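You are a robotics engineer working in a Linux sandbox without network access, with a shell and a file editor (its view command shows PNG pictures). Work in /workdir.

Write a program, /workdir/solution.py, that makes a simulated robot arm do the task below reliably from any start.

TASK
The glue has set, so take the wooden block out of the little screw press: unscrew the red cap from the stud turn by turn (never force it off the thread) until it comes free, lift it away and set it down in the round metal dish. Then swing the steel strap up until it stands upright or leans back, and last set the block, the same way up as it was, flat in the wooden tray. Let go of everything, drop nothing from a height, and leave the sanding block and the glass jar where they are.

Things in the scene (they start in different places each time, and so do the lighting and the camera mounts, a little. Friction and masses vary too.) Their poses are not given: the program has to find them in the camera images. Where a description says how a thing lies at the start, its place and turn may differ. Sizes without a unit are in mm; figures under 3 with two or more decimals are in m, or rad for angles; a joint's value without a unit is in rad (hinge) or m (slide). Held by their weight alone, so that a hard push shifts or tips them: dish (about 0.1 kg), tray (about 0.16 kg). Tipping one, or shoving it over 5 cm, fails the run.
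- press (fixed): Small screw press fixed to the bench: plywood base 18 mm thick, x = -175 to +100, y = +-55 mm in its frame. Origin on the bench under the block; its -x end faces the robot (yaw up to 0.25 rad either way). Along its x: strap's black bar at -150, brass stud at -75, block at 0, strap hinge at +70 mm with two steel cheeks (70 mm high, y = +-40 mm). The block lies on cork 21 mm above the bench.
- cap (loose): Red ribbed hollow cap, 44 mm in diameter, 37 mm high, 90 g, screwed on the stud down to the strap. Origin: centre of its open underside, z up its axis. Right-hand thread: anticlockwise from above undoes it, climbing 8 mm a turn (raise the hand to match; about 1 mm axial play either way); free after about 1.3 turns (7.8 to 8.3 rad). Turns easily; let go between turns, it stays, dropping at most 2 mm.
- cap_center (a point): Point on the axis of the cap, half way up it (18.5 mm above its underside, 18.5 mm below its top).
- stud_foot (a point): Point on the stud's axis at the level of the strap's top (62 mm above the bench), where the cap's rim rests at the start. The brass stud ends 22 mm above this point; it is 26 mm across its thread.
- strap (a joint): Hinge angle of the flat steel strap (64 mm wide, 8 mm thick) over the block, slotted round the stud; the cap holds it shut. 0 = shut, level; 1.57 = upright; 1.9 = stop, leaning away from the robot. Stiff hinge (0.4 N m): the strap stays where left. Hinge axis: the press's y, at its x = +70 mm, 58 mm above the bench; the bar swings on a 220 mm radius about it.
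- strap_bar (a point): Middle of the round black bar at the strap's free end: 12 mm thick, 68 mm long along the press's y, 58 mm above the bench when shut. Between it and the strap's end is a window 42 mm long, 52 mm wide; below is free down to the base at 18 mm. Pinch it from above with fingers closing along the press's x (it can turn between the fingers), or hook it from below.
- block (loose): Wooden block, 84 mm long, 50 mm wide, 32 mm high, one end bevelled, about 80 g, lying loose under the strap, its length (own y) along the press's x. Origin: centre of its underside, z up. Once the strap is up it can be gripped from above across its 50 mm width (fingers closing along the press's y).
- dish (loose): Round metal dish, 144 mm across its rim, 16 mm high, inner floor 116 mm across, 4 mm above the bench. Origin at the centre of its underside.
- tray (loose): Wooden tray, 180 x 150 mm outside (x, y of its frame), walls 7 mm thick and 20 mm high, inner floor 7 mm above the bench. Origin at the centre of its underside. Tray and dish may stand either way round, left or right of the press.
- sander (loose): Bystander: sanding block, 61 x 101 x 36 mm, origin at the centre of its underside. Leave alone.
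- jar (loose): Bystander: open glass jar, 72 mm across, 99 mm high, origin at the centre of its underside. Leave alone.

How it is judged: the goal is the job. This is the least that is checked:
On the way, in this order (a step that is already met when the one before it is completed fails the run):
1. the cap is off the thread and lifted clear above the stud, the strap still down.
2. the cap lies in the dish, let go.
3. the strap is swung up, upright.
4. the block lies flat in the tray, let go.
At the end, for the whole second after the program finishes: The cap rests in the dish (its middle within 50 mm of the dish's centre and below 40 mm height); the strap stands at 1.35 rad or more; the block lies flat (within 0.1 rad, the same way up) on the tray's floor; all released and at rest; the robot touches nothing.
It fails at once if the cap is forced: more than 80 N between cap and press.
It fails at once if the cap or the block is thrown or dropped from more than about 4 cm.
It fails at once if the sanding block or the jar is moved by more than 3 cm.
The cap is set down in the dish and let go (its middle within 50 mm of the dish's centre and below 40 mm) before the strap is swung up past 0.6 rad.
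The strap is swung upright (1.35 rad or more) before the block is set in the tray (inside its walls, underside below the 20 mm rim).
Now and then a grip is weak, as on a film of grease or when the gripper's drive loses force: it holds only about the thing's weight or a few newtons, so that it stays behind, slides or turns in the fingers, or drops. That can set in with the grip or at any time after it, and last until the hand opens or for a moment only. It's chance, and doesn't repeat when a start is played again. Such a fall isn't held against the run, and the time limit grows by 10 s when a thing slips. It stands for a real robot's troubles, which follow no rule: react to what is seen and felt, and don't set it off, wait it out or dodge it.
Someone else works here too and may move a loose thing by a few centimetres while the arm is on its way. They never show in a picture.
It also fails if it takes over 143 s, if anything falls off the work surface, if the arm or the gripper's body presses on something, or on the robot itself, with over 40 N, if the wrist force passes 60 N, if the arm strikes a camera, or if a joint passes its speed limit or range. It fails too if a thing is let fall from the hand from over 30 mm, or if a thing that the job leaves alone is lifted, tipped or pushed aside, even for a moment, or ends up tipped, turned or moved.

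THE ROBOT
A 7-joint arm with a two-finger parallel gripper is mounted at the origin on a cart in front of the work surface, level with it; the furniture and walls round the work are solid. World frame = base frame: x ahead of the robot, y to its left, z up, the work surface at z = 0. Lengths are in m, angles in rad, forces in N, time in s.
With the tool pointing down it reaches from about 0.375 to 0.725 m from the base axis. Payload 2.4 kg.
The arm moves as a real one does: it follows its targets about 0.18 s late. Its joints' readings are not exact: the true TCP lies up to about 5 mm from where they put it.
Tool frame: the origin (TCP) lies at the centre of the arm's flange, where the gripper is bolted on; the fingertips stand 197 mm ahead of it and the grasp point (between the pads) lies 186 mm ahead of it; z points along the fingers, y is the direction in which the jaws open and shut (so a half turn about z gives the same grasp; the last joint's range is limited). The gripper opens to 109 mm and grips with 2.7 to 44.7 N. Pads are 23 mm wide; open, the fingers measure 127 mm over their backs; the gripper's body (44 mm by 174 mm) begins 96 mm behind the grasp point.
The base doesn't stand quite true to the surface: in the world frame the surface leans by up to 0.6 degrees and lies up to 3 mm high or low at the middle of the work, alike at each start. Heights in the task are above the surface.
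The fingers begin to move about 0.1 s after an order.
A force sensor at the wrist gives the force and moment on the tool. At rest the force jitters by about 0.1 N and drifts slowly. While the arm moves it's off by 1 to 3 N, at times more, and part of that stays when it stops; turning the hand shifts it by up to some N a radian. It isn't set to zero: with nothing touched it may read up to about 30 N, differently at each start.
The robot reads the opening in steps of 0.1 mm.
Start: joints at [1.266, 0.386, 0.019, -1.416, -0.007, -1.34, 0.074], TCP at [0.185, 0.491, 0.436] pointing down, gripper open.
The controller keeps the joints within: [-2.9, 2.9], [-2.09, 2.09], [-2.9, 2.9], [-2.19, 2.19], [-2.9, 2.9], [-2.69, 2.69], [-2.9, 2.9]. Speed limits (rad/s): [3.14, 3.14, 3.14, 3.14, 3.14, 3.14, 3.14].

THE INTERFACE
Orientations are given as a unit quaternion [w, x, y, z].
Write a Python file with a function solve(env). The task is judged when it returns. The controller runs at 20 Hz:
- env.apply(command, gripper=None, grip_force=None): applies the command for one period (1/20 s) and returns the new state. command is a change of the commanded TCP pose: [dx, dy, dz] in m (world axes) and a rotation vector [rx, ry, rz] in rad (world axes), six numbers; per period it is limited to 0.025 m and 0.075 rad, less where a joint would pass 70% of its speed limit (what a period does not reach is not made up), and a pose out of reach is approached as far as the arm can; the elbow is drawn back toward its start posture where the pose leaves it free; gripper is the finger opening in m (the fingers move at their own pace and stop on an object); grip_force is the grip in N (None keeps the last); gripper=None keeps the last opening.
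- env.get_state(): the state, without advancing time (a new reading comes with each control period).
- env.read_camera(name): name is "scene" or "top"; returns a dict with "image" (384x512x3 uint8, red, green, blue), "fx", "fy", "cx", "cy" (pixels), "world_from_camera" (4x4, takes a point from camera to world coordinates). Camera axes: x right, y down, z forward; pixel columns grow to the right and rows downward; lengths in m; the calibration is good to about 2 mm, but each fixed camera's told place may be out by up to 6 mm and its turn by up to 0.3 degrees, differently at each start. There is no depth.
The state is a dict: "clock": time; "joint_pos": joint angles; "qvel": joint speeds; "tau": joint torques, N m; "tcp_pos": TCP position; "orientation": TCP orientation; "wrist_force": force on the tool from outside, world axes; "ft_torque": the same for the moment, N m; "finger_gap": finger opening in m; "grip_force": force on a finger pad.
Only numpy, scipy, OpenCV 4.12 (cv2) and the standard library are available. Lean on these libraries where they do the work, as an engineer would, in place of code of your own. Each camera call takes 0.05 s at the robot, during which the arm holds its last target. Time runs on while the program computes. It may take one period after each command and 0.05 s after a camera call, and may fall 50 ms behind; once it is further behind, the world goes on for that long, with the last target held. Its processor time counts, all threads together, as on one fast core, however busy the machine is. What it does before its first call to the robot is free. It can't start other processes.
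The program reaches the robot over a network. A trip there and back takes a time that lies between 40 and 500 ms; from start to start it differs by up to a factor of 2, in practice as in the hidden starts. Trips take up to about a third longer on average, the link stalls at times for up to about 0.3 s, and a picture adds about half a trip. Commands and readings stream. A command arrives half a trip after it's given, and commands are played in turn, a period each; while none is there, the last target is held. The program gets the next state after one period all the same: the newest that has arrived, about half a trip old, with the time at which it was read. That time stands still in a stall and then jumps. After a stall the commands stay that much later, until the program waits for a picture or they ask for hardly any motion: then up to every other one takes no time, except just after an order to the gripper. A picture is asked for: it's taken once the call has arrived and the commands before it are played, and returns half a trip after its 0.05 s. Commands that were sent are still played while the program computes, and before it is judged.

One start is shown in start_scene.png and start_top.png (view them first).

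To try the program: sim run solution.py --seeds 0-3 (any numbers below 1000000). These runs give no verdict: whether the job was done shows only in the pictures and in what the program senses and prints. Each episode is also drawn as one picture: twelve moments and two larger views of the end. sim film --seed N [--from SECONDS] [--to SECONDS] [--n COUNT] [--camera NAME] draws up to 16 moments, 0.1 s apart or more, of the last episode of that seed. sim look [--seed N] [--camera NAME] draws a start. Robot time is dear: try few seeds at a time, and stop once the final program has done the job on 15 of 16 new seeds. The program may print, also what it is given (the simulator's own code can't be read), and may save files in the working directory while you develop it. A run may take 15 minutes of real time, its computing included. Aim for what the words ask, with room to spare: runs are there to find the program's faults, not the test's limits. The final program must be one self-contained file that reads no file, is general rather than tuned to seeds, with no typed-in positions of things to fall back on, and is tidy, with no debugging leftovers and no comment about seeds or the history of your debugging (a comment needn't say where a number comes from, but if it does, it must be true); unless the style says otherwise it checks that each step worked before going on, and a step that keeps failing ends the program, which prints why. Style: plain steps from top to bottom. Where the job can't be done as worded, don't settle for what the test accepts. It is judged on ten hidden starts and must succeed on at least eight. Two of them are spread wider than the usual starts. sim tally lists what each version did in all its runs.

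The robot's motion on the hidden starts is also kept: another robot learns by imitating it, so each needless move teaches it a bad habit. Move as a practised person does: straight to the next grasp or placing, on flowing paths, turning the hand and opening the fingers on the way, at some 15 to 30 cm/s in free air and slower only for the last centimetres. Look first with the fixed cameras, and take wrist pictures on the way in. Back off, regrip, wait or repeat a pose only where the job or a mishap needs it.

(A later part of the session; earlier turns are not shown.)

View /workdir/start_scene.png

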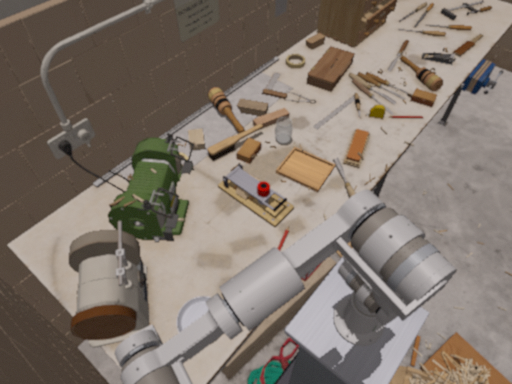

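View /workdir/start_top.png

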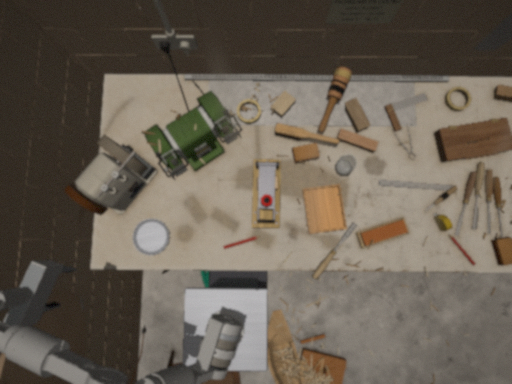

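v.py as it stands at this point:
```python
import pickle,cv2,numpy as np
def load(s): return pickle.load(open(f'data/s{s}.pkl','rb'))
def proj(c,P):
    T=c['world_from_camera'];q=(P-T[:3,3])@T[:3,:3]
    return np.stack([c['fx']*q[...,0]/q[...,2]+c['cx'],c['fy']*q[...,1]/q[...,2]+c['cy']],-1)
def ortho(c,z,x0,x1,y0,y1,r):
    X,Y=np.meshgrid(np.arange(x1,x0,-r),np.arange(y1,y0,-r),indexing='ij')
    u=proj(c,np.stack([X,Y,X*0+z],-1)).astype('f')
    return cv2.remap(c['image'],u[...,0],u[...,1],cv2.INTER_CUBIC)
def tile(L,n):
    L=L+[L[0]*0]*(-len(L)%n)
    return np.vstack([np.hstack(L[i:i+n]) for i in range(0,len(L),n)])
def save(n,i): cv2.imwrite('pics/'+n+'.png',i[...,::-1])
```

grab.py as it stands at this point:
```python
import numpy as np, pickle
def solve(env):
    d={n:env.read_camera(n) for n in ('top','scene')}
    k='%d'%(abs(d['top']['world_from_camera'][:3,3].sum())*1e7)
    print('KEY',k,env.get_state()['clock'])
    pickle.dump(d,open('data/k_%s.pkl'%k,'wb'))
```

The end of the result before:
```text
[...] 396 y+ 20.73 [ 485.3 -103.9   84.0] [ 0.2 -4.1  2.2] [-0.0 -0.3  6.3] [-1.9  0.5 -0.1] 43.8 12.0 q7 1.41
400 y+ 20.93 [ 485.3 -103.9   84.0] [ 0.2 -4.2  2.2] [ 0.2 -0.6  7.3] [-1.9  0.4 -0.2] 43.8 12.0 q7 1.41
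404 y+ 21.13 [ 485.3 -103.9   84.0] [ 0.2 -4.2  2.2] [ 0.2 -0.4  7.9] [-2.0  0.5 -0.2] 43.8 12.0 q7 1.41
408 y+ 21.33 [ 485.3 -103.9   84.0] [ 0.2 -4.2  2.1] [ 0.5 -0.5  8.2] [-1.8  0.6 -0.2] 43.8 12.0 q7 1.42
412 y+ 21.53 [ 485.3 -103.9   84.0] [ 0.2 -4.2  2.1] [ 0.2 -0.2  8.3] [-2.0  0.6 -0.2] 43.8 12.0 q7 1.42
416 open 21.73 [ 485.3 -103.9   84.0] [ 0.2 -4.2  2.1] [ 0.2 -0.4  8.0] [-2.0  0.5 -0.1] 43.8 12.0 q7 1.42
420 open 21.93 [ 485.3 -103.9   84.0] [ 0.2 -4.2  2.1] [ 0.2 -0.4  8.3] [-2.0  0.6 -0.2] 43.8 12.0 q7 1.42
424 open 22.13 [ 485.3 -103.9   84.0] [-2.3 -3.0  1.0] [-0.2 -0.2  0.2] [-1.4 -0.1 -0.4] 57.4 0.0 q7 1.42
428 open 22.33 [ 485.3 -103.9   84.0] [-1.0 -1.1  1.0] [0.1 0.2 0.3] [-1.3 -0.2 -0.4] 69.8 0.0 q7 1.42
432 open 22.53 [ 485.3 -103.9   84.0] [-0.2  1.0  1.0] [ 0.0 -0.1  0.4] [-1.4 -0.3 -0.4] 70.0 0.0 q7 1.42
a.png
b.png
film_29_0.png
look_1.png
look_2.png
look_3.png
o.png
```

```bash
cd /workdir; cat > p2.py <<'E'
import pickle,numpy as np
from scipy.spatial.transform import Rotation as Ro
import itertools
np.set_printoptions(precision=4,suppress=True,linewidth=200)
log,f0=pickle.load(open('data/e1.pkl','rb'))
S=[l[2] for l in log[:110]]
R=np.array([Ro.from_quat(s['orientation'],scalar_first=True).as_matrix() for s in S]);F=np.array([s['wrist_force'] for s in S])
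A=np.concatenate([np.tile(np.eye(2),(len(S),1,1)),R[:,:2,:2]],2).reshape(-1,4)
x=np.linalg.lstsq(A,F[:,:2].ravel())[0];print(x,(A@x-F[:,:2].ravel()).reshape(-1,2)[::6].T)
res=[]
for sg in itertools.product([1,-1],repeat=3):
    A=[];b=[];e=0
    for s,r in zip(S,R):
        q=s['joint_pos'];M=np.eye(3);c=[M[:,2]]
        for k in range(3):
            M=M@Ro.from_euler('ZY',[q[2*k],sg[k]*q[2*k+1]]).as_matrix();c.append(M[:,2])
        A.append(np.array(c).T);b.append(s['tcp_pos']);e=max(e,abs(M[:,2]-r[:,2]).max())
    A=np.vstack(A);b=np.hstack(b);x=np.linalg.lstsq(A,b)[0];print(sg,x,abs(A@x-b).max(),e)
from v import *
d=pickle.load(open('data/e1s.pkl','rb'));save('a',cv2.resize(np.hstack([d[n]['image'] for n in d]),None,fx=1.8,fy=1.8,interpolation=cv2.INTER_CUBIC))
E
python3 p2.py
```

View /workdir/pics/a.png

View /workdir/pics/film_29_0.png

```text
[ 4.2985  3.0515  9.0099 -1.6595] [[-0.2315 -0.0726  0.3769 -0.0263  0.6456 -0.3326 -0.793  -0.4448 -0.2624  1.2105  0.8461 -0.0956 -0.188  -0.0108  1.2333  0.0656 -0.1508 -0.1711 -0.1595]
 [ 0.2938  0.5663 -0.3233 -0.0946 -0.1333 -0.2424 -1.0125  1.0472  0.8121  0.1189 -0.9002  0.8815 -0.4567 -0.1104 -0.0901 -0.2124 -0.0063 -0.2559 -0.2186]]
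(1, 1, 1) [ 0.0268  0.5309 -0.3355  0.0833] 0.14755639545230748 0.8961893709226566
(1, 1, -1) [ 0.0989  0.3873 -0.333   0.0033] 0.14417683755174937 1.9989251536653465
(1, -1, 1) [ 0.235   0.333   0.3964 -0.0042] 0.03991786138728992 1.8930669316236137
(1, -1, -1) [2.9754 0.3624 0.3844 2.7748] 0.04890058835602476 6.661338147750939e-16
(-1, 1, 1) [-1.3425 -0.3785 -0.3584 -1.8781] 0.16763022994290444 0.014053538143380555
(-1, 1, -1) [ 0.3855 -0.4283 -0.5258  0.2143] 0.13384930795419814 1.8930669316236137
(-1, -1, 1) [ 0.5134 -0.2697  0.3798 -0.0287] 0.18387942883381633 1.9989251536653465
(-1, -1, -1) [ 1.483  -2.1927  0.4247 -1.1282] 0.1046275916274193 0.9061745993032259
```

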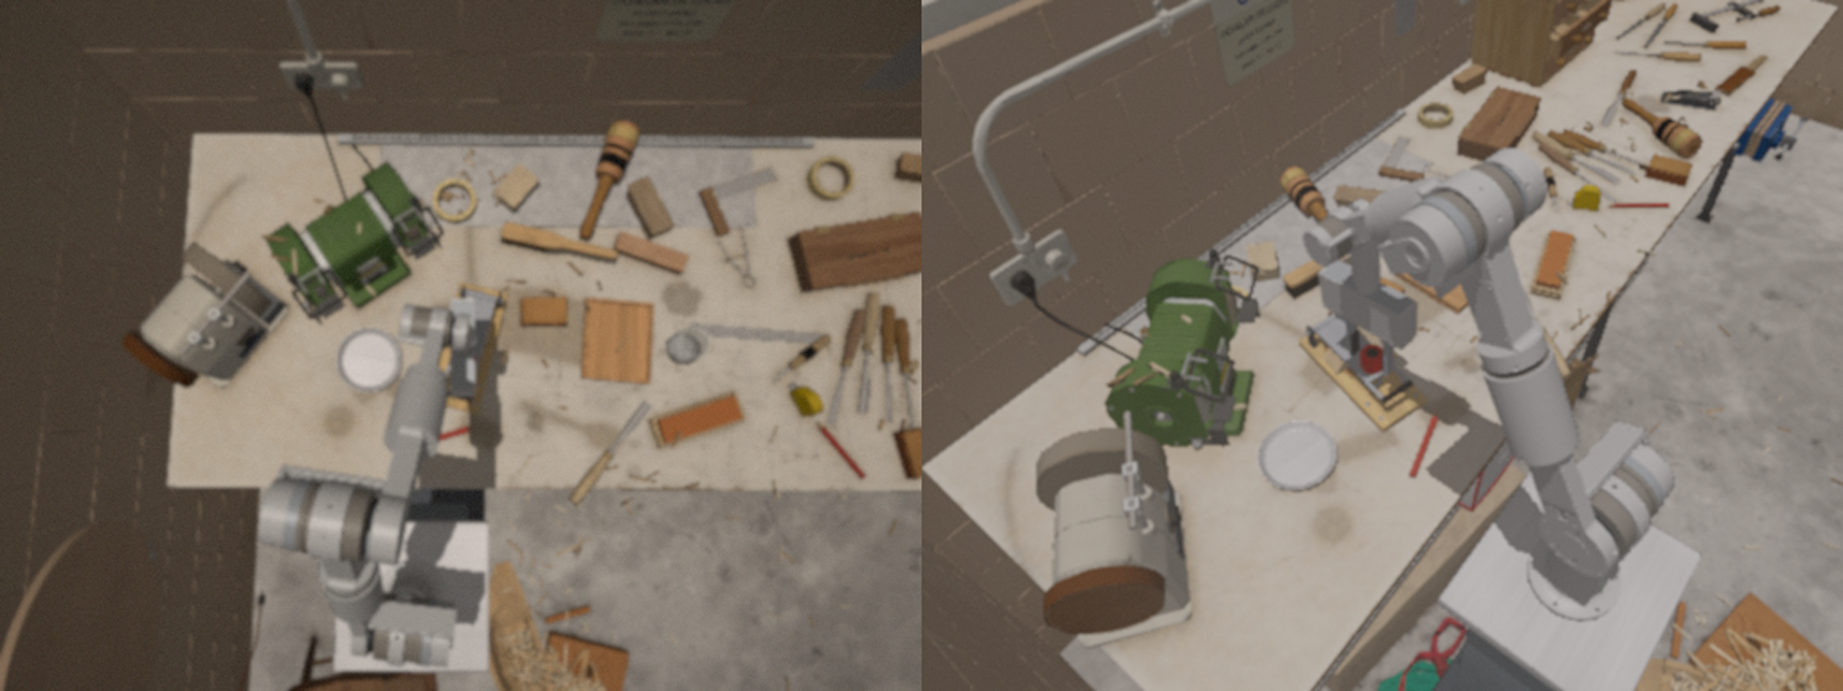

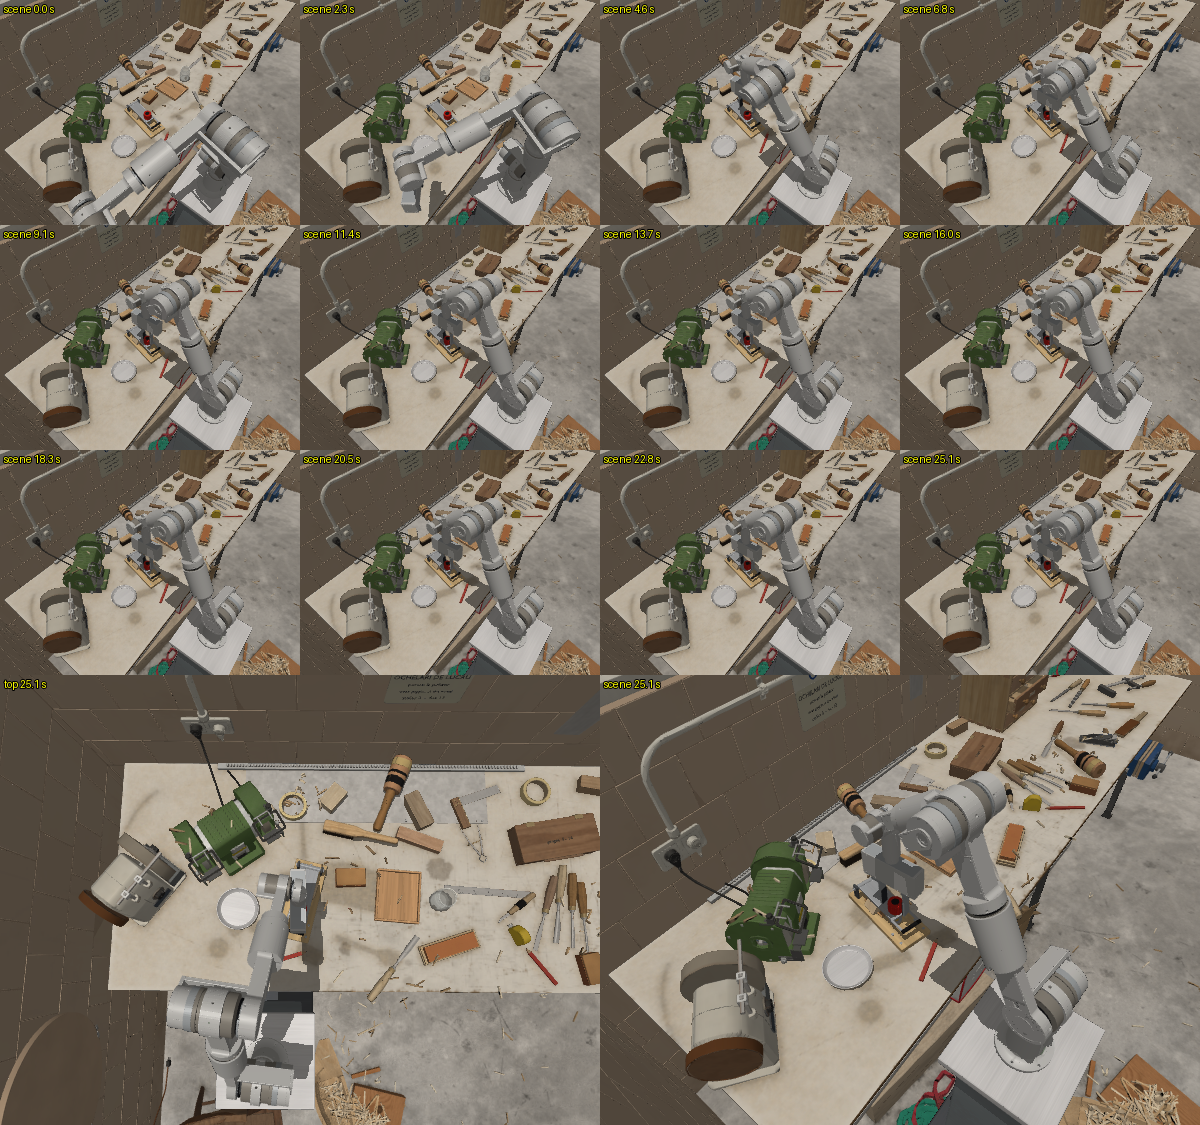

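```bash
cd /workdir; cat > p3.py <<'E'
import pickle,numpy as np
from scipy.spatial.transform import Rotation as Ro
np.set_printoptions(precision=4,suppress=True,linewidth=200)
log,f0=pickle.load(open('data/e1.pkl','rb'))
S=[l[2] for l in log]
A=[];b=[]
for s in S:
    q=s['joint_pos'];M=np.eye(3);c=[M[:,2]]
    for k,sg in enumerate((1,-1,-1)):
        M=M@Ro.from_euler('ZY',[q[2*k],sg*q[2*k+1]]).as_matrix();c+=[M[:,2],M[:,1],M[:,0]]
    A.append(np.array(c).T);b.append(s['tcp_pos'])
A=np.vstack(A);b=np.hstack(b);x=np.linalg.lstsq(A,b)[0];print(x,abs(A@x-b).max())
for i in (0,20,40,60,80,120,200,400):print(S[i]['joint_pos'])
E
python3 p3.py
```

```text
[ 0.2257  0.4677  0.0637  0.      0.356  -0.0632  0.      0.1411 -0.0361  0.    ] 5.551115123125783e-16
[ 1.2637  0.3857  0.0219 -1.4192 -0.0047 -1.3378  0.0754]
[ 1.2476  0.3273 -0.0576 -1.5342  0.015  -1.2799  0.2053]
[ 0.9622  0.2186 -0.3742 -1.8386  0.0869 -1.0982  0.6811]
[ 0.3465  0.4576 -0.5185 -1.7055  0.2537 -1.0474  1.0267]
[ 0.1242  0.5396 -0.4013 -1.6362  0.2361 -1.0162  1.2163]
[-0.0026  0.5363 -0.2069 -1.7185  0.1316 -0.9038  1.3064]
[-0.0937  0.5105 -0.0717 -1.7383  0.0424 -0.8986  1.3909]
[-0.1231  0.4963 -0.0315 -1.758   0.015  -0.8887  1.4137]
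```

```bash
cd /workdir; cat > armlib.py <<'E'
from scipy.signal import convolve
DT=0.05; GRASP_OFFSET=0.186; FAST=0.28; SLOW=0.08; TURN_RATE=1.4
def hand_rotation(pose):
    return Rotation.from_euler("xz", [np.pi + pose[4], pose[3]])
class Arm:
    def __init__(self, env):
        self.env = env; self.state = env.get_state()
        self.pose = np.r_[self.position, np.arctan2(self.axes[1, 0], self.axes[0, 0]), 0]
        self.sent = self.state["tcp_pos"].copy(), Rotation.from_matrix(self.axes)
        self.history=[]; self.tool_bias=np.zeros(3); self.tare()
    @property
    def axes(self): return Rotation.from_quat(self.state["orientation"], scalar_first=True).as_matrix()
    @property
    def position(self): return self.state["tcp_pos"] + GRASP_OFFSET * self.axes[:, 2]
    @property
    def gap(self): return self.state["finger_gap"]
    @property
    def force(self): return self.state["wrist_force"] - self.axes @ self.tool_bias - self.world_bias
    def tare(self): self.world_bias = self.state["wrist_force"] - self.axes @ self.tool_bias
    def calibrate(self):
        a = np.vstack([np.c_[np.eye(2), r[:2, :2]] for r, _ in self.history])
        b = np.hstack([f[:2] for _, f in self.history])
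        self.tool_bias[:2] = np.linalg.lstsq(a, b)[0][2:]; self.tare()
    def step(self, pose, opening=None, grip=None):
        rot = hand_rotation(pose); tcp = pose[:3] - rot.apply([0, 0, GRASP_OFFSET])
        self.state = self.env.apply(np.r_[tcp - self.sent[0], (rot * self.sent[1].inv()).as_rotvec()], opening, grip)
        self.sent, self.pose = (tcp, rot), np.array(pose)
        self.history.append((self.axes, self.state["wrist_force"]))
    def path(self, *legs):
        pts = np.array([self.pose] + [p for p, _ in legs]); d = np.diff(pts, axis=0)
        T = np.maximum(np.linalg.norm(d[:, :3], axis=1) / [v for _, v in legs], np.linalg.norm(d[:, 3:], axis=1) / TURN_RATE)
        T = np.r_[0, np.cumsum(T)]; t = np.arange(0, T[-1] + 2*DT, DT)
        line = np.column_stack([np.interp(t, T, c) for c in pts.T]); w = np.hanning(11)[1:-1]
        return self.pose + np.cumsum(convolve(np.diff(line, axis=0), w[:, None] / w.sum()), axis=0)
    def move(self,*legs,opening=None,grip=None):
        for p in self.path(*legs): self.step(p,opening,grip)
    def hold(self,n,opening=None,grip=None):
        for _ in range(n): self.step(self.pose,opening,grip)
E
cat > rec.py <<'E'

import pickle as _pk, sys as _sys, traceback as _tb
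_solve=solve
class _Rec:
    def __init__(s,e): s.e=e;s.log=[];s.shots=[]
    def get_state(s): return s.e.get_state()
    def read_camera(s,n):
        c=s.e.read_camera(n);s.shots.append((n,c,s.e.get_state()));return c
    def apply(s,c,gripper=None,grip_force=None):
        f=_sys._getframe(1);a=f.f_locals['self'];pose=np.array(f.f_locals['pose']);t=[]
        while f.f_back and f.f_code.co_name!='solve': f=f.f_back;t.append(f.f_code.co_name)
        tag='<'.join(t[:-1])+':%d'%f.f_lineno
        if '_inject' in globals(): gripper,grip_force=_inject(tag,pose,gripper,grip_force)
        r=s.e.apply(c,gripper,grip_force);a.state=r
        s.log.append((tag,pose,a.position,a.force,r));return r
def solve(env):
    r=_Rec(env)
    try:_solve(r)
    except Exception: print(_tb.format_exc())
    k='%d'%(abs(r.shots[0][1]['world_from_camera'][:3,3].sum())*1e7);print('KEY',k)
    _pk.dump((r.log,r.shots),open('data/k_%s.pkl'%k,'wb'))
E
cat > go.sh <<'E'
# usage: go.sh seeds files...
s=$1; shift; cat "$@" rec.py > dev.py; sim run dev.py --seeds $s > g.log; grep -v KEY g.log | sed 's/(forces smoothed.*limit)//'
python3 - <<'P'
import re,os
for s,k in re.findall(r'seed (\d+):(?:(?!seed \d+:).)*?KEY (\d+)',open('g.log').read(),re.S): os.rename(f'data/k_{k}.pkl',f'data/r{s}.pkl')
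P
E
cat > pl.py <<'E'
import pickle,numpy as np,sys
np.set_printoptions(precision=1,suppress=True,linewidth=220,floatmode='fixed')
log,_=pickle.load(open(f'data/r{sys.argv[1]}.pkl','rb'));n=int(sys.argv[2]);a,b=map(float,sys.argv[3:5])
for t,q,p,f,s in log[::n]:
    if a<=s['clock']<=b: print('%.2f'%s['clock'],t[:26],p*1e3,(p-q[:3])*1e3,f,'tz%.2f g%.1f %.1f q7 %.2f'%(s['ft_torque'][2],s['finger_gap']*1e3,s['grip_force'],s['joint_pos'][6]))
E
cat > e2.py <<'E'
def solve(env):
    V=[View(env.read_camera(n)) for n in('top','scene')]
    C=[find_cap(v,CAP_Z)[0] for v in V];cap=np.mean(C,0)+[.006,.006,0]
    py=press_yaw(V[0],C[0])[0]
    dish=match(V[0],circle(.069),.014,[0]);tray=match(V[0],rectangle(.176,.146),.018,np.arange(-.4,.4,.05))
    A=Arm(env);az=lambda p:np.arctan2(p[1],p[0]);up=lambda z:np.array([0,0,z,0,0])
    def look(): [env.read_camera(n) for n in('top','scene')]
    g=np.r_[cap[:2],.084,az(cap)-2.4,0]
    A.move((g+up(.06),FAST),(g,SLOW),opening=.085);A.calibrate()
    for k in range(2):
        A.hold(8,0,12);A.tare();A.hold(10)
        off=np.zeros(5);P=[]
        for p in A.path((A.pose+[0,0,4.45*.008/6.283,4.45,0],FAST)):
            off[:2]+=0.1*(A.position-A.pose[:3])[:2]+1e-5*A.force[:2];A.step(p+off);P.append(A.position)
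        c=np.mean(P[20:],0);print(cap,c)
        if k==0:
            A.hold(3,.062);A.move((np.r_[c[:2],A.pose[2],g[3],0],FAST))
    A.move((A.pose+up(.012),.025),(A.pose+up(.05),SLOW),grip=5)
    d=np.r_[dish[:2],.026,az(dish),0]
    A.move((np.r_[d[:2],.13,d[3:]],FAST),(d+up(.03),FAST),grip=15);look()
    A.move((d+up(.006),SLOW),(d+up(-.003),.01));A.hold(10);A.hold(5,.07)
    o=np.r_[c[:2],0]-rot_z(py)@[STUD_X,0,0]
    def bar(a,depth=.004):
        p=np.r_[o+rot_z(py)@[HINGE_X-STRAP_R*np.cos(a),0,HINGE_Z+STRAP_R*np.sin(a)],py+np.pi/2,-.45*a]
        p[:3]+=hand_rotation(p).apply([0,0,depth]);return p
    A.move((d+up(.1),FAST),(bar(0,-.065),FAST));look()
    A.move((bar(0),SLOW),opening=.04);A.hold(12,0,15)
    A.move(*[(bar(a),.16) for a in np.linspace(0,1.76,30)[1:]]);A.hold(6);A.hold(5,.04)
    b=np.r_[o[:2],.04,py,0]
    A.move((bar(1.76,-.05),FAST));look()
    A.move((np.r_[o[:2]-.02*np.array([np.cos(py),np.sin(py)]),.27,py+.4,-.3],FAST),(b+up(.1),FAST),(b+up(.05),FAST),opening=.09);look()
    A.move((b,SLOW));A.hold(14,0,15)
    t=np.r_[tray[:2],.026,tray[2],0]
    A.move((b+up(.09),FAST),(t+up(.1),FAST),(t+up(.03),FAST));look()
    A.move((t+up(.006),SLOW),(t+up(-.003),.01));A.hold(10);A.hold(5,.08)
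    A.move((t+up(.12),FAST));look()
E
python3 -c "
import numpy as np
from scipy.spatial.transform import Rotation
print(Rotation.from_euler('xz',[np.pi-.5,np.pi/2]).apply([0,0,1]))"
```

```text
[ 4.79425539e-01 -5.55111512e-17 -8.77582562e-01]
```

```bash
cd /workdir; bash go.sh 1 vis.py armlib.py e2.py; python3 pl.py 1 5 5 60
```

```text
seed 1: ran (53.44 s, 0.28 s of it while the program computed)
  peaks : {'wrist_N': 29.18, 'joint_speed': 0.65}
  printed:
    [ 0.5115316  -0.20268016  0.0805    ] [ 0.50404667 -0.21134874  0.08718172]
    [ 0.5115316  -0.20268016  0.0805    ] [ 0.50352156 -0.21426396  0.09402476]
seed 1 drawn, picture: /workdir/pics/film_30_1.png
1 run
5.03 move:134 [ 493.2 -160.6  152.2] [-18.3  42.1  48.4] [-4.3 10.0  0.9] tz-0.01 g85.0 0.0 q7 1.99
5.26 move:134 [ 506.8 -195.5  139.7] [-4.7  7.2 52.9] [-2.7 11.1 -1.2] tz0.00 g85.0 0.0 q7 2.13
5.53 move:134 [ 512.0 -201.4  119.3] [ 0.5  1.3 35.3] [-2.0 10.6  0.6] tz0.00 g85.0 0.0 q7 2.17
5.78 hold:136 [ 512.0 -201.0   98.0] [ 0.4  1.7 14.0] [-0.3  0.3 -1.1] tz0.01 g85.0 0.0 q7 2.19
6.03 hold:136 [ 511.7 -200.6   85.9] [0.1 2.0 1.9] [ 0.0 -0.4 -0.0] tz0.01 g85.0 0.0 q7 2.21
6.28 hold:136 [ 511.2 -201.9   84.1] [-0.3  0.8  0.1] [-0.1 -0.1  0.3] tz0.01 g67.9 0.0 q7 2.23
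6.53 :139 [ 512.5 -209.6   85.9] [ 0.7 -5.6  1.9] [ 5.6 -6.7 -3.1] tz0.06 g43.5 12.1 q7 2.25
6.76 :139 [ 512.5 -209.6   85.9] [ 0.2 -3.1  1.7] [ 5.3 -6.2 -2.8] tz0.05 g43.5 12.0 q7 2.26
7.03 :139 [ 512.6 -209.6   85.9] [-0.1 -1.5  1.2] [ 5.3 -6.0 -2.7] tz0.05 g43.5 12.1 q7 2.28
7.28 :139 [ 512.0 -209.6   85.8] [-0.7 -0.7  0.6] [ 2.7 -3.4 -0.1] tz0.00 g43.5 12.0 q7 2.24
7.53 :139 [ 511.1 -207.5   85.5] [-1.2  1.5 -0.1] [-0.0 -0.3  0.7] tz-0.02 g43.5 12.0 q7 2.02
7.78 :139 [ 510.7 -206.8   85.5] [-1.1  1.3 -0.6] [-0.3 -1.2  0.2] tz-0.04 g43.5 12.0 q7 1.73
8.01 :139 [ 508.8 -207.0   85.4] [-2.1  0.6 -1.0] [-3.5  1.7  1.3] tz-0.12 g43.5 12.0 q7 1.46
8.28 :139 [ 506.0 -206.8   85.8] [-3.4  0.3 -1.1] [-7.3  2.5  3.8] tz-0.21 g43.5 12.1 q7 1.13
8.53 :139 [ 503.7 -208.6   86.5] [-3.6 -1.5 -0.9] [-7.6  2.5  3.8] tz-0.23 g43.5 12.2 q7 0.82
8.78 :139 [ 502.1 -210.7   87.0] [-3.1 -2.8 -0.8] [-5.8  1.9  3.5] tz-0.25 g43.5 12.2 q7 0.51
9.03 :139 [ 501.1 -212.2   87.5] [-2.4 -3.0 -0.8] [-5.0 -1.0  1.7] tz-0.25 g43.5 12.2 q7 0.20
9.27 :139 [ 500.4 -213.9   88.1] [-1.8 -3.2 -0.6] [-2.9 -1.1  0.4] tz-0.23 g43.5 12.1 q7 -0.11
9.53 :139 [ 499.9 -215.9   88.8] [-1.3 -3.4 -0.4] [-1.5 -2.3 -0.7] tz-0.21 g43.5 12.0 q7 -0.46
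9.78 :139 [ 500.2 -217.8   89.3] [-0.5 -3.5 -0.3] [-0.4 -3.8 -0.3] tz-0.22 g43.5 12.0 q7 -0.78
10.03 :139 [ 501.5 -219.7   90.0] [ 0.7 -3.5  0.4] [ 3.5 -4.7 -2.8] tz-0.20 g43.5 12.0 q7 -1.12
10.28 move:142 [ 503.4 -221.0   90.9] [ 2.5 -4.4  1.3] [ 8.1 -5.7 -6.5] tz-0.22 g43.5 11.9 q7 -1.45
10.52 move:142 [ 504.4 -221.2   91.5] [ 3.4 -4.7  1.8] [10.1 -4.6 -5.5] tz-0.20 g43.5 12.0 q7 -1.66
10.78 move:142 [ 499.7 -217.8   90.7] [-1.5 -1.8  1.1] [0.4 0.1 0.1] tz-0.09 g54.9 0.0 q7 -1.74
11.03 move:142 [ 500.8 -216.9   90.9] [-0.7 -1.2  1.2] [-0.1 -0.5  0.3] tz-0.08 g62.0 0.0 q7 -1.73
11.28 move:142 [ 501.9 -216.5   92.0] [ 0.2 -1.3  2.3] [0.4 0.3 0.2] tz-0.11 g62.0 0.0 q7 -1.55
11.53 move:142 [ 502.2 -216.2   92.2] [ 0.2 -1.4  2.5] [ 0.3 -1.5 -0.5] tz-0.16 g62.0 0.0 q7 -1.27
11.78 move:142 [ 503.0 -213.6   92.1] [0.8 0.8 2.5] [ 0.8 -0.3 -0.3] tz-0.18 g62.0 0.0 q7 -0.96
12.03 move:142 [ 503.4 -213.4   92.1] [0.9 0.6 2.4] [ 1.0 -0.8  0.3] tz-0.20 g62.0 0.0 q7 -0.66
12.28 move:142 [ 503.5 -213.1   92.0] [0.8 0.5 2.3] [ 0.2 -0.1 -0.2] tz-0.20 g62.0 0.0 q7 -0.37
12.53 move:142 [ 503.5 -212.6   91.9] [0.5 0.5 2.3] [-0.3 -0.8  0.7] tz-0.19 g62.0 0.0 q7 -0.05
12.78 move:142 [ 503.6 -212.1   91.9] [0.3 0.6 2.2] [-0.3 -0.9  0.8] tz-0.18 g62.0 0.0 q7 0.24
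13.03 move:142 [ 503.6 -211.5   91.8] [0.1 0.8 2.1] [-0.4 -0.3  0.9] tz-0.15 g62.0 0.0 q7 0.56
13.27 move:142 [ 503.7 -210.9   91.7] [-0.0  1.0  2.0] [0.8 0.6 0.1] tz-0.11 g62.0 0.0 q7 0.86
13.53 move:142 [ 503.9 -210.2   91.6] [-0.1  1.3  2.0] [-0.4 -0.2 -0.2] tz-0.07 g62.0 0.0 q7 1.19
13.78 move:142 [ 504.2 -209.5   91.6] [0.1 1.9 1.9] [-0.2 -0.8  0.3] tz-0.03 g62.0 0.0 q7 1.51
14.03 hold:136 [ 504.6 -208.8   91.5] [0.5 2.5 1.8] [ 0.1 -0.5  0.0] tz-0.01 g62.0 0.0 q7 1.83
14.28 hold:136 [ 505.0 -208.3   91.4] [0.9 3.0 1.8] [-0.3 -0.1  0.5] tz-0.01 g62.0 0.0 q7 2.08
14.53 hold:136 [ 506.2 -209.2   90.5] [2.1 2.2 0.8] [ 0.5 -0.1 -0.7] tz0.00 g58.0 0.0 q7 2.15
14.78 hold:136 [ 504.6 -213.0   91.2] [ 0.6 -1.7  1.5] [ 2.4 -1.9 -0.1] tz-0.00 g43.9 11.9 q7 2.18
15.03 :139 [ 504.5 -212.9   91.2] [ 0.1 -0.7  1.4] [ 4.1 -3.8 -1.0] tz-0.00 g43.9 11.9 q7 2.21
15.28 :139 [ 504.5 -212.8   91.2] [-0.1 -0.2  1.0] [ 4.1 -4.4 -1.5] tz-0.01 g43.9 11.9 q7 2.23
15.51 :139 [ 504.4 -212.8   91.3] [-0.3  0.0  0.6] [ 3.7 -3.3 -0.4] tz-0.02 g43.9 12.0 q7 2.23
15.78 :139 [ 504.3 -212.8   91.4] [-0.4  0.1  0.3] [ 3.3 -3.0 -1.2] tz-0.03 g43.9 12.0 q7 2.08
16.02 :139 [ 504.4 -212.6   91.9] [-0.2  0.5  0.3] [ 2.3 -1.9  1.2] tz-0.06 g43.9 12.0 q7 1.81
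16.27 :139 [ 504.0 -212.7   92.3] [-0.5  0.3  0.3] [ 2.3 -0.9  1.4] tz-0.09 g43.9 12.0 q7 1.52
16.53 :139 [ 503.9 -212.1   92.8] [-0.5  0.6  0.4] [ 0.7 -1.2  1.8] tz-0.14 g43.9 12.0 q7 1.21
16.77 :139 [ 503.4 -212.6   93.3] [-0.7  0.1  0.4] [ 0.9 -1.5  2.4] tz-0.17 g43.9 11.9 q7 0.92
17.03 :139 [ 502.9 -213.5   93.8] [-0.8 -0.6  0.5] [ 0.5 -1.1  3.1] tz-0.20 g43.9 11.9 q7 0.60
17.27 :139 [ 502.7 -214.5   94.2] [-0.7 -1.1  0.5] [ 0.5 -2.0  2.2] tz-0.23 g43.9 11.9 q7 0.29
17.53 :139 [ 502.8 -215.1   94.8] [-0.4 -1.0  0.6] [ 1.6 -0.7  2.2] tz-0.24 g43.9 11.9 q7 -0.04
17.78 :139 [ 503.0 -215.8   95.3] [-0.1 -1.1  0.6] [ 1.7 -1.4  2.0] tz-0.23 g43.9 11.9 q7 -0.36
18.03 :139 [ 503.5 -216.4   95.9] [ 0.2 -1.0  0.8] [ 2.5 -1.1  1.9] tz-0.21 g43.9 11.9 q7 -0.68
18.28 :139 [ 504.1 -216.7   96.5] [ 0.5 -0.8  1.1] [ 3.4 -1.0  2.4] tz-0.18 g43.9 11.9 q7 -1.01
18.53 move:143 [ 504.9 -216.4   97.1] [ 1.0 -0.3  1.7] [ 3.0 -1.8  3.1] tz-0.16 g43.9 11.9 q7 -1.34
18.78 move:143 [ 505.1 -215.4   97.8] [ 1.2  0.8 -1.3] [ 2.2 -0.6  2.7] tz-0.11 g43.9 11.9 q7 -1.63
19.03 move:143 [ 505.1 -215.2   97.8] [ 1.2  1.0 -8.1] [ 4.1 -1.6  3.4] tz-0.12 g44.1 5.0 q7 -1.73
19.28 move:143 [ 504.9 -214.7   98.1] [  1.0   1.5 -22.9] [ 4.5 -1.0 -0.2] tz-0.11 g44.1 4.9 q7 -1.77
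19.53 move:143 [ 504.4 -214.2  100.8] [  0.5   2.0 -38.9] [ 4.2 -1.1 -2.5] tz-0.09 g43.9 5.0 q7 -1.79
19.77 move:143 [ 501.3 -216.8  110.6] [ -2.6  -0.6 -34.8] [ 1.2 -1.9 -1.6] tz-0.09 g43.9 5.0 q7 -1.82
20.03 move:145 [ 504.1 -216.5  129.7] [ -0.1   1.2 -15.5] [ 0.1 -0.4 -1.3] tz-0.09 g43.9 5.0 q7 -1.84
20.27 move:145 [ 505.8 -214.4  143.5] [-1.6 21.2  0.1] [ 0.9  0.5 -1.1] tz-0.08 g43.9 5.0 q7 -1.86
20.52 move:145 [ 503.4 -217.1  146.5] [-8.2 42.9  5.4] [ 0.8 -0.2 -1.3] tz-0.10 g43.6 15.0 q7 -1.87
20.77 move:145 [ 508.8 -219.1  147.8] [-7.1 65.1  9.0] [ 0.9  0.6 -1.3] tz-0.10 g43.6 15.0 q7 -1.80
21.02 move:145 [ 511.7 -240.0  145.8] [-8.6 68.5  9.4] [ 0.8 -0.3 -0.8] tz-0.12 g43.6 15.0 q7 -1.58
21.28 move:145 [ 516.3 -265.9  143.2] [-8.2 66.9  9.1] [ 1.2 -0.3 -2.3] tz-0.16 g43.6 15.0 q7 -1.29
21.53 move:145 [ 520.7 -290.4  140.8] [-8.2 66.8  9.2] [-0.7  0.0 -0.7] tz-0.19 g43.6 15.0 q7 -1.01
21.78 move:145 [ 525.0 -314.8  138.4] [-6.8 59.0 30.5] [ 0.6 -0.5 -1.2] tz-0.19 g43.6 15.0 q7 -0.73
22.03 move:145 [ 529.8 -338.2  136.0] [-2.2 36.8 75.6] [ 0.4  0.0 -1.9] tz-0.20 g43.6 15.0 q7 -0.44
23.78 move:146 [ 532.2 -375.6   57.2] [ 0.2 -0.6  1.3] [ 0.5  0.0 -1.2] tz-0.18 g43.6 15.0 q7 -0.02
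24.04 move:146 [ 532.2 -375.6   57.2] [ 0.2 -0.6  9.6] [ 0.4 -0.1 -1.1] tz-0.18 g43.6 15.0 q7 -0.02
24.28 move:146 [ 532.2 -375.6   57.2] [ 0.2 -0.6 24.6] [ 0.4 -0.2 -0.9] tz-0.18 g43.6 15.0 q7 -0.02
24.53 move:146 [ 532.2 -375.6   54.6] [ 0.2 -0.6 25.6] [ 0.4 -0.1 -1.3] tz-0.18 g43.6 15.0 q7 -0.02
24.79 move:146 [ 532.1 -375.5   41.0] [ 0.1 -0.5 14.5] [ 0.8 -0.3 -1.8] tz-0.19 g43.6 15.0 q7 -0.01
25.03 move:146 [ 532.1 -375.5   32.4] [ 0.1 -0.5  8.3] [ 0.7 -0.4 -1.5] tz-0.18 g43.6 15.0 q7 0.00
25.29 move:146 [ 532.2 -375.6   29.2] [ 0.2 -0.6  6.2] [0.3 0.1 0.7] tz-0.18 g43.6 15.0 q7 0.01
25.54 hold:146 [ 532.3 -376.4   28.3] [ 0.3 -1.4  5.3] [-2.2  2.0 13.7] tz-0.17 g43.6 15.0 q7 0.01
25.79 hold:146 [ 532.8 -377.0   28.1] [ 0.8 -2.0  5.1] [-3.1  3.2 20.4] tz-0.15 g43.6 15.1 q7 0.02
26.04 hold:146 [ 532.9 -377.1   28.1] [ 0.9 -2.1  5.1] [-3.3  3.3 21.3] tz-0.15 g43.6 15.1 q7 0.03
26.27 move:151 [ 532.9 -377.1   28.1] [ 0.9 -2.1  0.5] [-3.2  3.5 21.5] tz-0.15 g43.6 15.1 q7 0.03
26.54 move:151 [ 533.4 -376.6   24.9] [  1.4  -1.7 -54.0] [-0.1 -0.5 -1.4] tz-0.18 g49.6 0.0 q7 0.04
26.78 move:151 [ 532.3 -375.7   23.7] [  5.7  -8.3 -99.5] [ 0.4 -0.3 -0.3] tz-0.18 g69.6 0.0 q7 0.04
27.03 move:151 [ 530.3 -374.3   43.3] [ 17.8 -27.0 -82.1] [-0.1  0.7 -0.0] tz-0.18 g70.0 0.0 q7 0.05
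27.29 move:151 [ 530.9 -373.7  100.8] [ 33.2 -47.3 -24.2] [ 0.0 -0.5  0.2] tz-0.20 g70.0 0.0 q7 0.03
27.54 move:151 [ 522.1 -360.4  124.5] [ 39.1 -54.8  -0.1] [ 1.5 -0.9  0.3] tz-0.19 g70.0 0.0 q7 -0.17
27.79 move:151 [ 508.0 -340.0  126.1] [ 39.7 -55.3   2.0] [-0.7 -1.0  0.7] tz-0.20 g70.0 0.0 q7 -0.46
28.03 move:151 [ 493.9 -319.7  126.0] [ 40.4 -55.8   2.3] [ 0.9  0.4 -0.5] tz-0.20 g70.0 0.0 q7 -0.75
28.29 move:151 [ 478.8 -297.8  125.7] [ 39.9 -54.7   2.4] [ 1.0 -1.2 -0.4] tz-0.18 g70.0 0.0 q7 -1.07
28.54 move:151 [ 464.2 -276.7  125.4] [ 33.4 -45.1   2.4] [ 1.7 -2.0  0.5] tz-0.15 g70.0 0.0 q7 -1.37
30.27 move:152 [ 431.4 -230.8  124.2] [0.9 0.5 1.6] [ 0.7 -0.3 -0.2] tz-0.07 g70.0 0.0 q7 -2.06
30.52 move:152 [ 431.4 -230.7  124.2] [ 0.9  0.5 13.3] [ 0.7 -0.4 -0.3] tz-0.08 g70.0 0.0 q7 -2.06
30.77 move:152 [ 431.5 -230.4  124.1] [ 1.0  0.8 33.1] [ 0.3 -0.2 -0.3] tz-0.08 g67.6 0.0 q7 -2.06
31.02 move:152 [ 431.9 -230.9  122.0] [ 1.5  0.3 51.0] [ 0.6 -0.7 -0.4] tz-0.08 g41.2 0.0 q7 -2.07
31.27 move:152 [ 432.1 -230.9  104.7] [ 1.7  0.3 49.0] [ 1.2 -0.5  0.5] tz-0.07 g40.0 0.0 q7 -2.08
31.52 move:152 [ 432.0 -229.9   84.5] [ 1.6  1.3 30.5] [ 0.8  0.2 -0.9] tz-0.07 g40.0 0.0 q7 -2.08
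31.77 hold:152 [ 432.2 -230.0   65.3] [ 1.8  1.2 11.3] [ 0.7 -0.7 -0.4] tz-0.07 g40.0 0.0 q7 -2.09
32.02 hold:152 [ 431.6 -230.5   56.3] [1.1 0.7 2.3] [ 0.6 -0.2 -0.7] tz-0.07 g40.0 0.0 q7 -2.10
32.27 move:153 [ 430.0 -230.0   54.7] [-0.6  1.2 -1.9] [ 0.5 -0.5 -0.2] tz-0.08 g21.8 0.0 q7 -2.11
32.52 move:153 [ 432.5 -229.6   54.9] [ -1.0   0.9 -30.9] [ 3.6  1.2 -2.9] tz-0.18 g11.8 15.0 q7 -2.12
32.77 move:153 [ 432.5 -229.7   55.3] [-10.4  -1.3 -69.2] [ 4.0  2.2 -2.9] tz-0.20 g11.8 15.0 q7 -2.13
33.01 move:153 [ 432.7 -229.7   64.4] [-26.2  -5.0 -96.4] [ 3.0  1.3 -3.2] tz-0.22 g11.8 15.0 q7 -2.16
33.27 move:153 [ 437.7 -228.8  101.6] [-43.2  -9.3 -92.0] [ 6.0  0.8 -3.5] tz-0.18 g11.8 15.0 q7 -2.23
33.52 move:153 [ 448.9 -226.4  137.8] [-59.3 -13.3 -84.1] [ 4.3 -0.0 -7.5] tz-0.21 g11.8 15.0 q7 -2.29
33.77 move:153 [ 465.2 -222.9  172.2] [-74.8 -17.1 -72.6] [ 4.4 -0.7 -7.7] tz-0.24 g11.8 15.0 q7 -2.34
34.02 move:153 [ 486.7 -218.3  203.4] [-88.6 -20.7 -58.0] [-2.7 -0.2 -3.9] tz-0.08 g11.8 15.0 q7 -2.38
34.27 move:153 [ 514.3 -212.5  231.3] [-98.6 -23.6 -40.2] [-11.3   3.3   4.4] tz0.44 g11.8 15.0 q7 -2.40
34.52 move:153 [ 548.8 -204.7  253.9] [-102.8  -24.8  -20.5] [-5.0  1.6  0.9] tz0.13 g11.8 15.0 q7 -2.42
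34.75 move:153 [ 584.8 -196.8  267.9] [-98.5 -24.2  -4.1] [-6.2 -0.4  0.3] tz0.09 g11.8 15.0 q7 -2.44
35.02 move:153 [ 626.7 -187.3  274.7] [-61.1 -15.8   3.5] [-6.0 -1.5 -0.4] tz0.01 g11.8 15.0 q7 -2.47
35.27 hold:153 [ 664.8 -178.6  274.0] [-23.0  -7.1   2.7] [-5.7 -0.1 -2.9] tz-0.00 g11.8 15.0 q7 -2.52
35.52 hold:153 [ 684.3 -174.2  271.5] [-3.5 -2.7  0.2] [-4.8 -1.5 -5.0] tz-0.12 g11.8 15.0 q7 -2.55
35.77 move:155 [ 687.2 -173.4  271.1] [ 6.4 -0.3 -7.2] [-5.5 -4.3 -9.1] tz-0.53 g11.8 15.0 q7 -2.56
36.02 move:155 [ 690.4 -172.0  274.7] [ 37.1   7.5 -31.6] [-3.7 -3.6 -2.8] tz-0.27 g22.0 0.7 q7 -2.57
37.80 move:156 [ 651.3 -179.3  310.8] [0.9 0.9 1.7] [-2.3 -0.8 -1.5] tz-0.02 g40.0 0.0 q7 -2.58
38.04 move:156 [ 651.1 -179.8  310.9] [11.6  2.9  6.2] [-2.8 -0.9 -1.6] tz-0.02 g40.0 0.0 q7 -2.58
38.28 move:156 [ 651.1 -179.9  310.9] [36.7  8.6 16.8] [-2.4 -1.0 -1.5] tz-0.02 g40.0 0.0 q7 -2.58
38.55 move:156 [ 645.7 -185.7  308.2] [57.0  8.8 25.0] [-1.4 -0.5 -2.4] tz-0.06 g69.2 0.0 q7 -2.49
38.77 move:156 [ 631.4 -185.2  300.4] [66.3 14.8 31.3] [-2.7 -0.7 -0.4] tz-0.09 g89.5 0.0 q7 -2.10
39.05 move:156 [ 610.8 -185.0  290.4] [45.7 15.0 73.8] [-2.6  1.4 -2.5] tz-0.09 g90.0 0.0 q7 -1.57
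39.29 move:156 [ 589.1 -193.2  279.7] [ 14.7   4.7 132.4] [-2.4  1.3 -0.3] tz-0.13 g90.0 0.0 q7 -1.17
39.54 move:156 [ 575.1 -199.6  253.8] [ -1.5  -2.3 158.7] [-0.5  1.1  0.3] tz-0.16 g90.0 0.0 q7 -0.90
39.77 move:156 [ 579.2 -201.3  197.9] [  2.6  -4.0 107.9] [-0.1  1.2  1.6] tz-0.19 g90.0 0.0 q7 -0.76
41.56 move:157 [ 586.1 -205.4   90.1] [ 9.6 -8.1  5.4] [ 0.5 -0.2 -0.2] tz-0.20 g90.0 0.0 q7 -0.64
41.81 move:157 [ 586.1 -205.4   90.1] [ 9.6 -8.1 24.1] [ 0.3 -0.1 -0.1] tz-0.20 g90.0 0.0 q7 -0.64
42.06 move:157 [ 585.9 -205.9   88.6] [ 9.3 -8.6 41.7] [ 0.3 -0.3  0.0] tz-0.20 g90.0 0.0 q7 -0.64
42.30 move:157 [ 586.1 -205.6   77.7] [ 9.6 -8.3 37.7] [ 1.1 -0.8  0.3] tz-0.20 g90.0 0.0 q7 -0.63
42.56 hold:157 [ 586.1 -205.5   57.7] [ 9.5 -8.2 17.7] [-0.1  0.4 -0.2] tz-0.20 g90.0 0.0 q7 -0.63
42.81 hold:157 [ 586.0 -205.5   43.3] [ 9.4 -8.1  3.3] [ 0.6 -0.6 -0.7] tz-0.21 g90.0 0.0 q7 -0.62
43.06 hold:157 [ 586.0 -205.5   40.2] [ 9.5 -8.2  0.2] [ 0.0 -0.7 -0.3] tz-0.20 g84.0 0.3 q7 -0.61
43.31 move:159 [ 586.1 -205.4   39.7] [  9.5  -8.1 -10.5] [-1.9  1.1  8.2] tz-0.20 g78.0 14.0 q7 -0.61
43.55 move:159 [ 586.1 -205.4   39.7] [ 10.7 -11.1 -67.0] [-1.8  1.2  8.1] tz-0.20 g78.0 14.0 q7 -0.60
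43.80 move:159 [ 586.0 -205.4   39.9] [ 28.5 -54.5 -89.5] [ 0.4 -0.7 -0.9] tz-0.20 g78.0 12.9 q7 -0.59
44.06 move:159 [ 584.2 -204.8   71.2] [  53.1 -118.5  -57.5] [ 0.3 -1.2 -0.6] tz-0.20 g77.9 12.8 q7 -0.59
44.31 move:159 [ 578.6 -192.4  118.8] [  74.0 -170.9   -9.2] [-0.2 -1.2 -0.5] tz-0.20 g77.9 12.8 q7 -0.54
44.54 move:159 [ 558.0 -138.8  128.5] [  80.1 -182.1    1.2] [ 0.6 -0.5  0.4] tz-0.21 g77.9 12.8 q7 -0.42
44.78 move:159 [533.1 -75.4 128.7] [  81.6 -183.3    2.3] [ 1.6 -0.8 -1.5] tz-0.20 g77.9 12.8 q7 -0.26
45.05 move:159 [504.7  -5.3 128.0] [  70.5 -155.5   26.2] [ 1.3 -0.7 -1.8] tz-0.21 g77.9 12.8 q7 -0.06
45.31 move:159 [476.8  61.2 127.3] [ 43.8 -91.8  68.4] [ 1.2 -0.0 -2.2] tz-0.21 g77.9 12.8 q7 0.16
47.04 move:160 [441.1 142.5  56.2] [  8.1 -10.5   0.2] [-0.1 -0.5 -1.0] tz-0.20 g77.9 12.8 q7 0.44
47.30 move:160 [441.1 142.3  56.2] [  8.1 -10.7   8.6] [-0.0 -0.7 -1.1] tz-0.21 g77.9 12.8 q7 0.44
47.56 move:160 [441.1 142.2  56.2] [  8.1 -10.8  23.5] [ 0.3 -0.4 -1.1] tz-0.21 g77.9 12.8 q7 0.44
47.78 move:160 [441.2 142.4  54.3] [  8.2 -10.6  25.3] [-0.1 -0.1 -0.3] tz-0.20 g77.9 12.8 q7 0.44
48.06 move:160 [441.1 142.1  40.3] [  8.1 -10.9  13.8] [ 1.0 -1.3 -0.5] tz-0.20 g77.9 12.8 q7 0.44
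48.31 move:160 [441.1 142.2  31.3] [  8.1 -10.8   7.2] [-0.0 -0.3 -1.0] tz-0.20 g77.9 12.8 q7 0.44
48.54 move:160 [441.2 142.3  28.4] [  8.2 -10.7   5.4] [ 0.3 -0.4 -0.6] tz-0.21 g77.9 12.8 q7 0.44
48.79 hold:160 [442.1 142.2  27.6] [  9.1 -10.8   4.6] [-2.3 -1.7 17.3] tz-0.16 g77.0 18.1 q7 0.44
49.06 hold:160 [443.5 142.4  27.3] [ 10.5 -10.6   4.3] [-3.9 -2.1 25.8] tz-0.13 g77.0 20.4 q7 0.44
49.31 hold:160 [443.9 142.5  27.3] [ 10.9 -10.5   4.3] [-4.1 -2.2 26.8] tz-0.14 g77.0 20.7 q7 0.44
49.56 move:161 [443.9 142.5  27.3] [ 10.9 -10.5   2.8] [-4.5 -2.2 27.9] tz-0.12 g77.0 21.0 q7 0.44
49.81 move:161 [444.3 142.7  26.7] [ 11.3 -10.3 -38.5] [ 0.2 -1.3  9.3] tz-0.20 g78.0 3.1 q7 0.44
50.06 move:161 [443.1 143.4  24.0] [  10.1   -9.6 -105.3] [0.9 0.4 3.9] tz-0.23 g80.0 1.4 q7 0.45
50.31 move:161 [437.3 139.8  35.2] [   4.3  -13.2 -110.8] [ 0.7 -0.7 -1.1] tz-0.20 g80.0 0.0 q7 0.45
```

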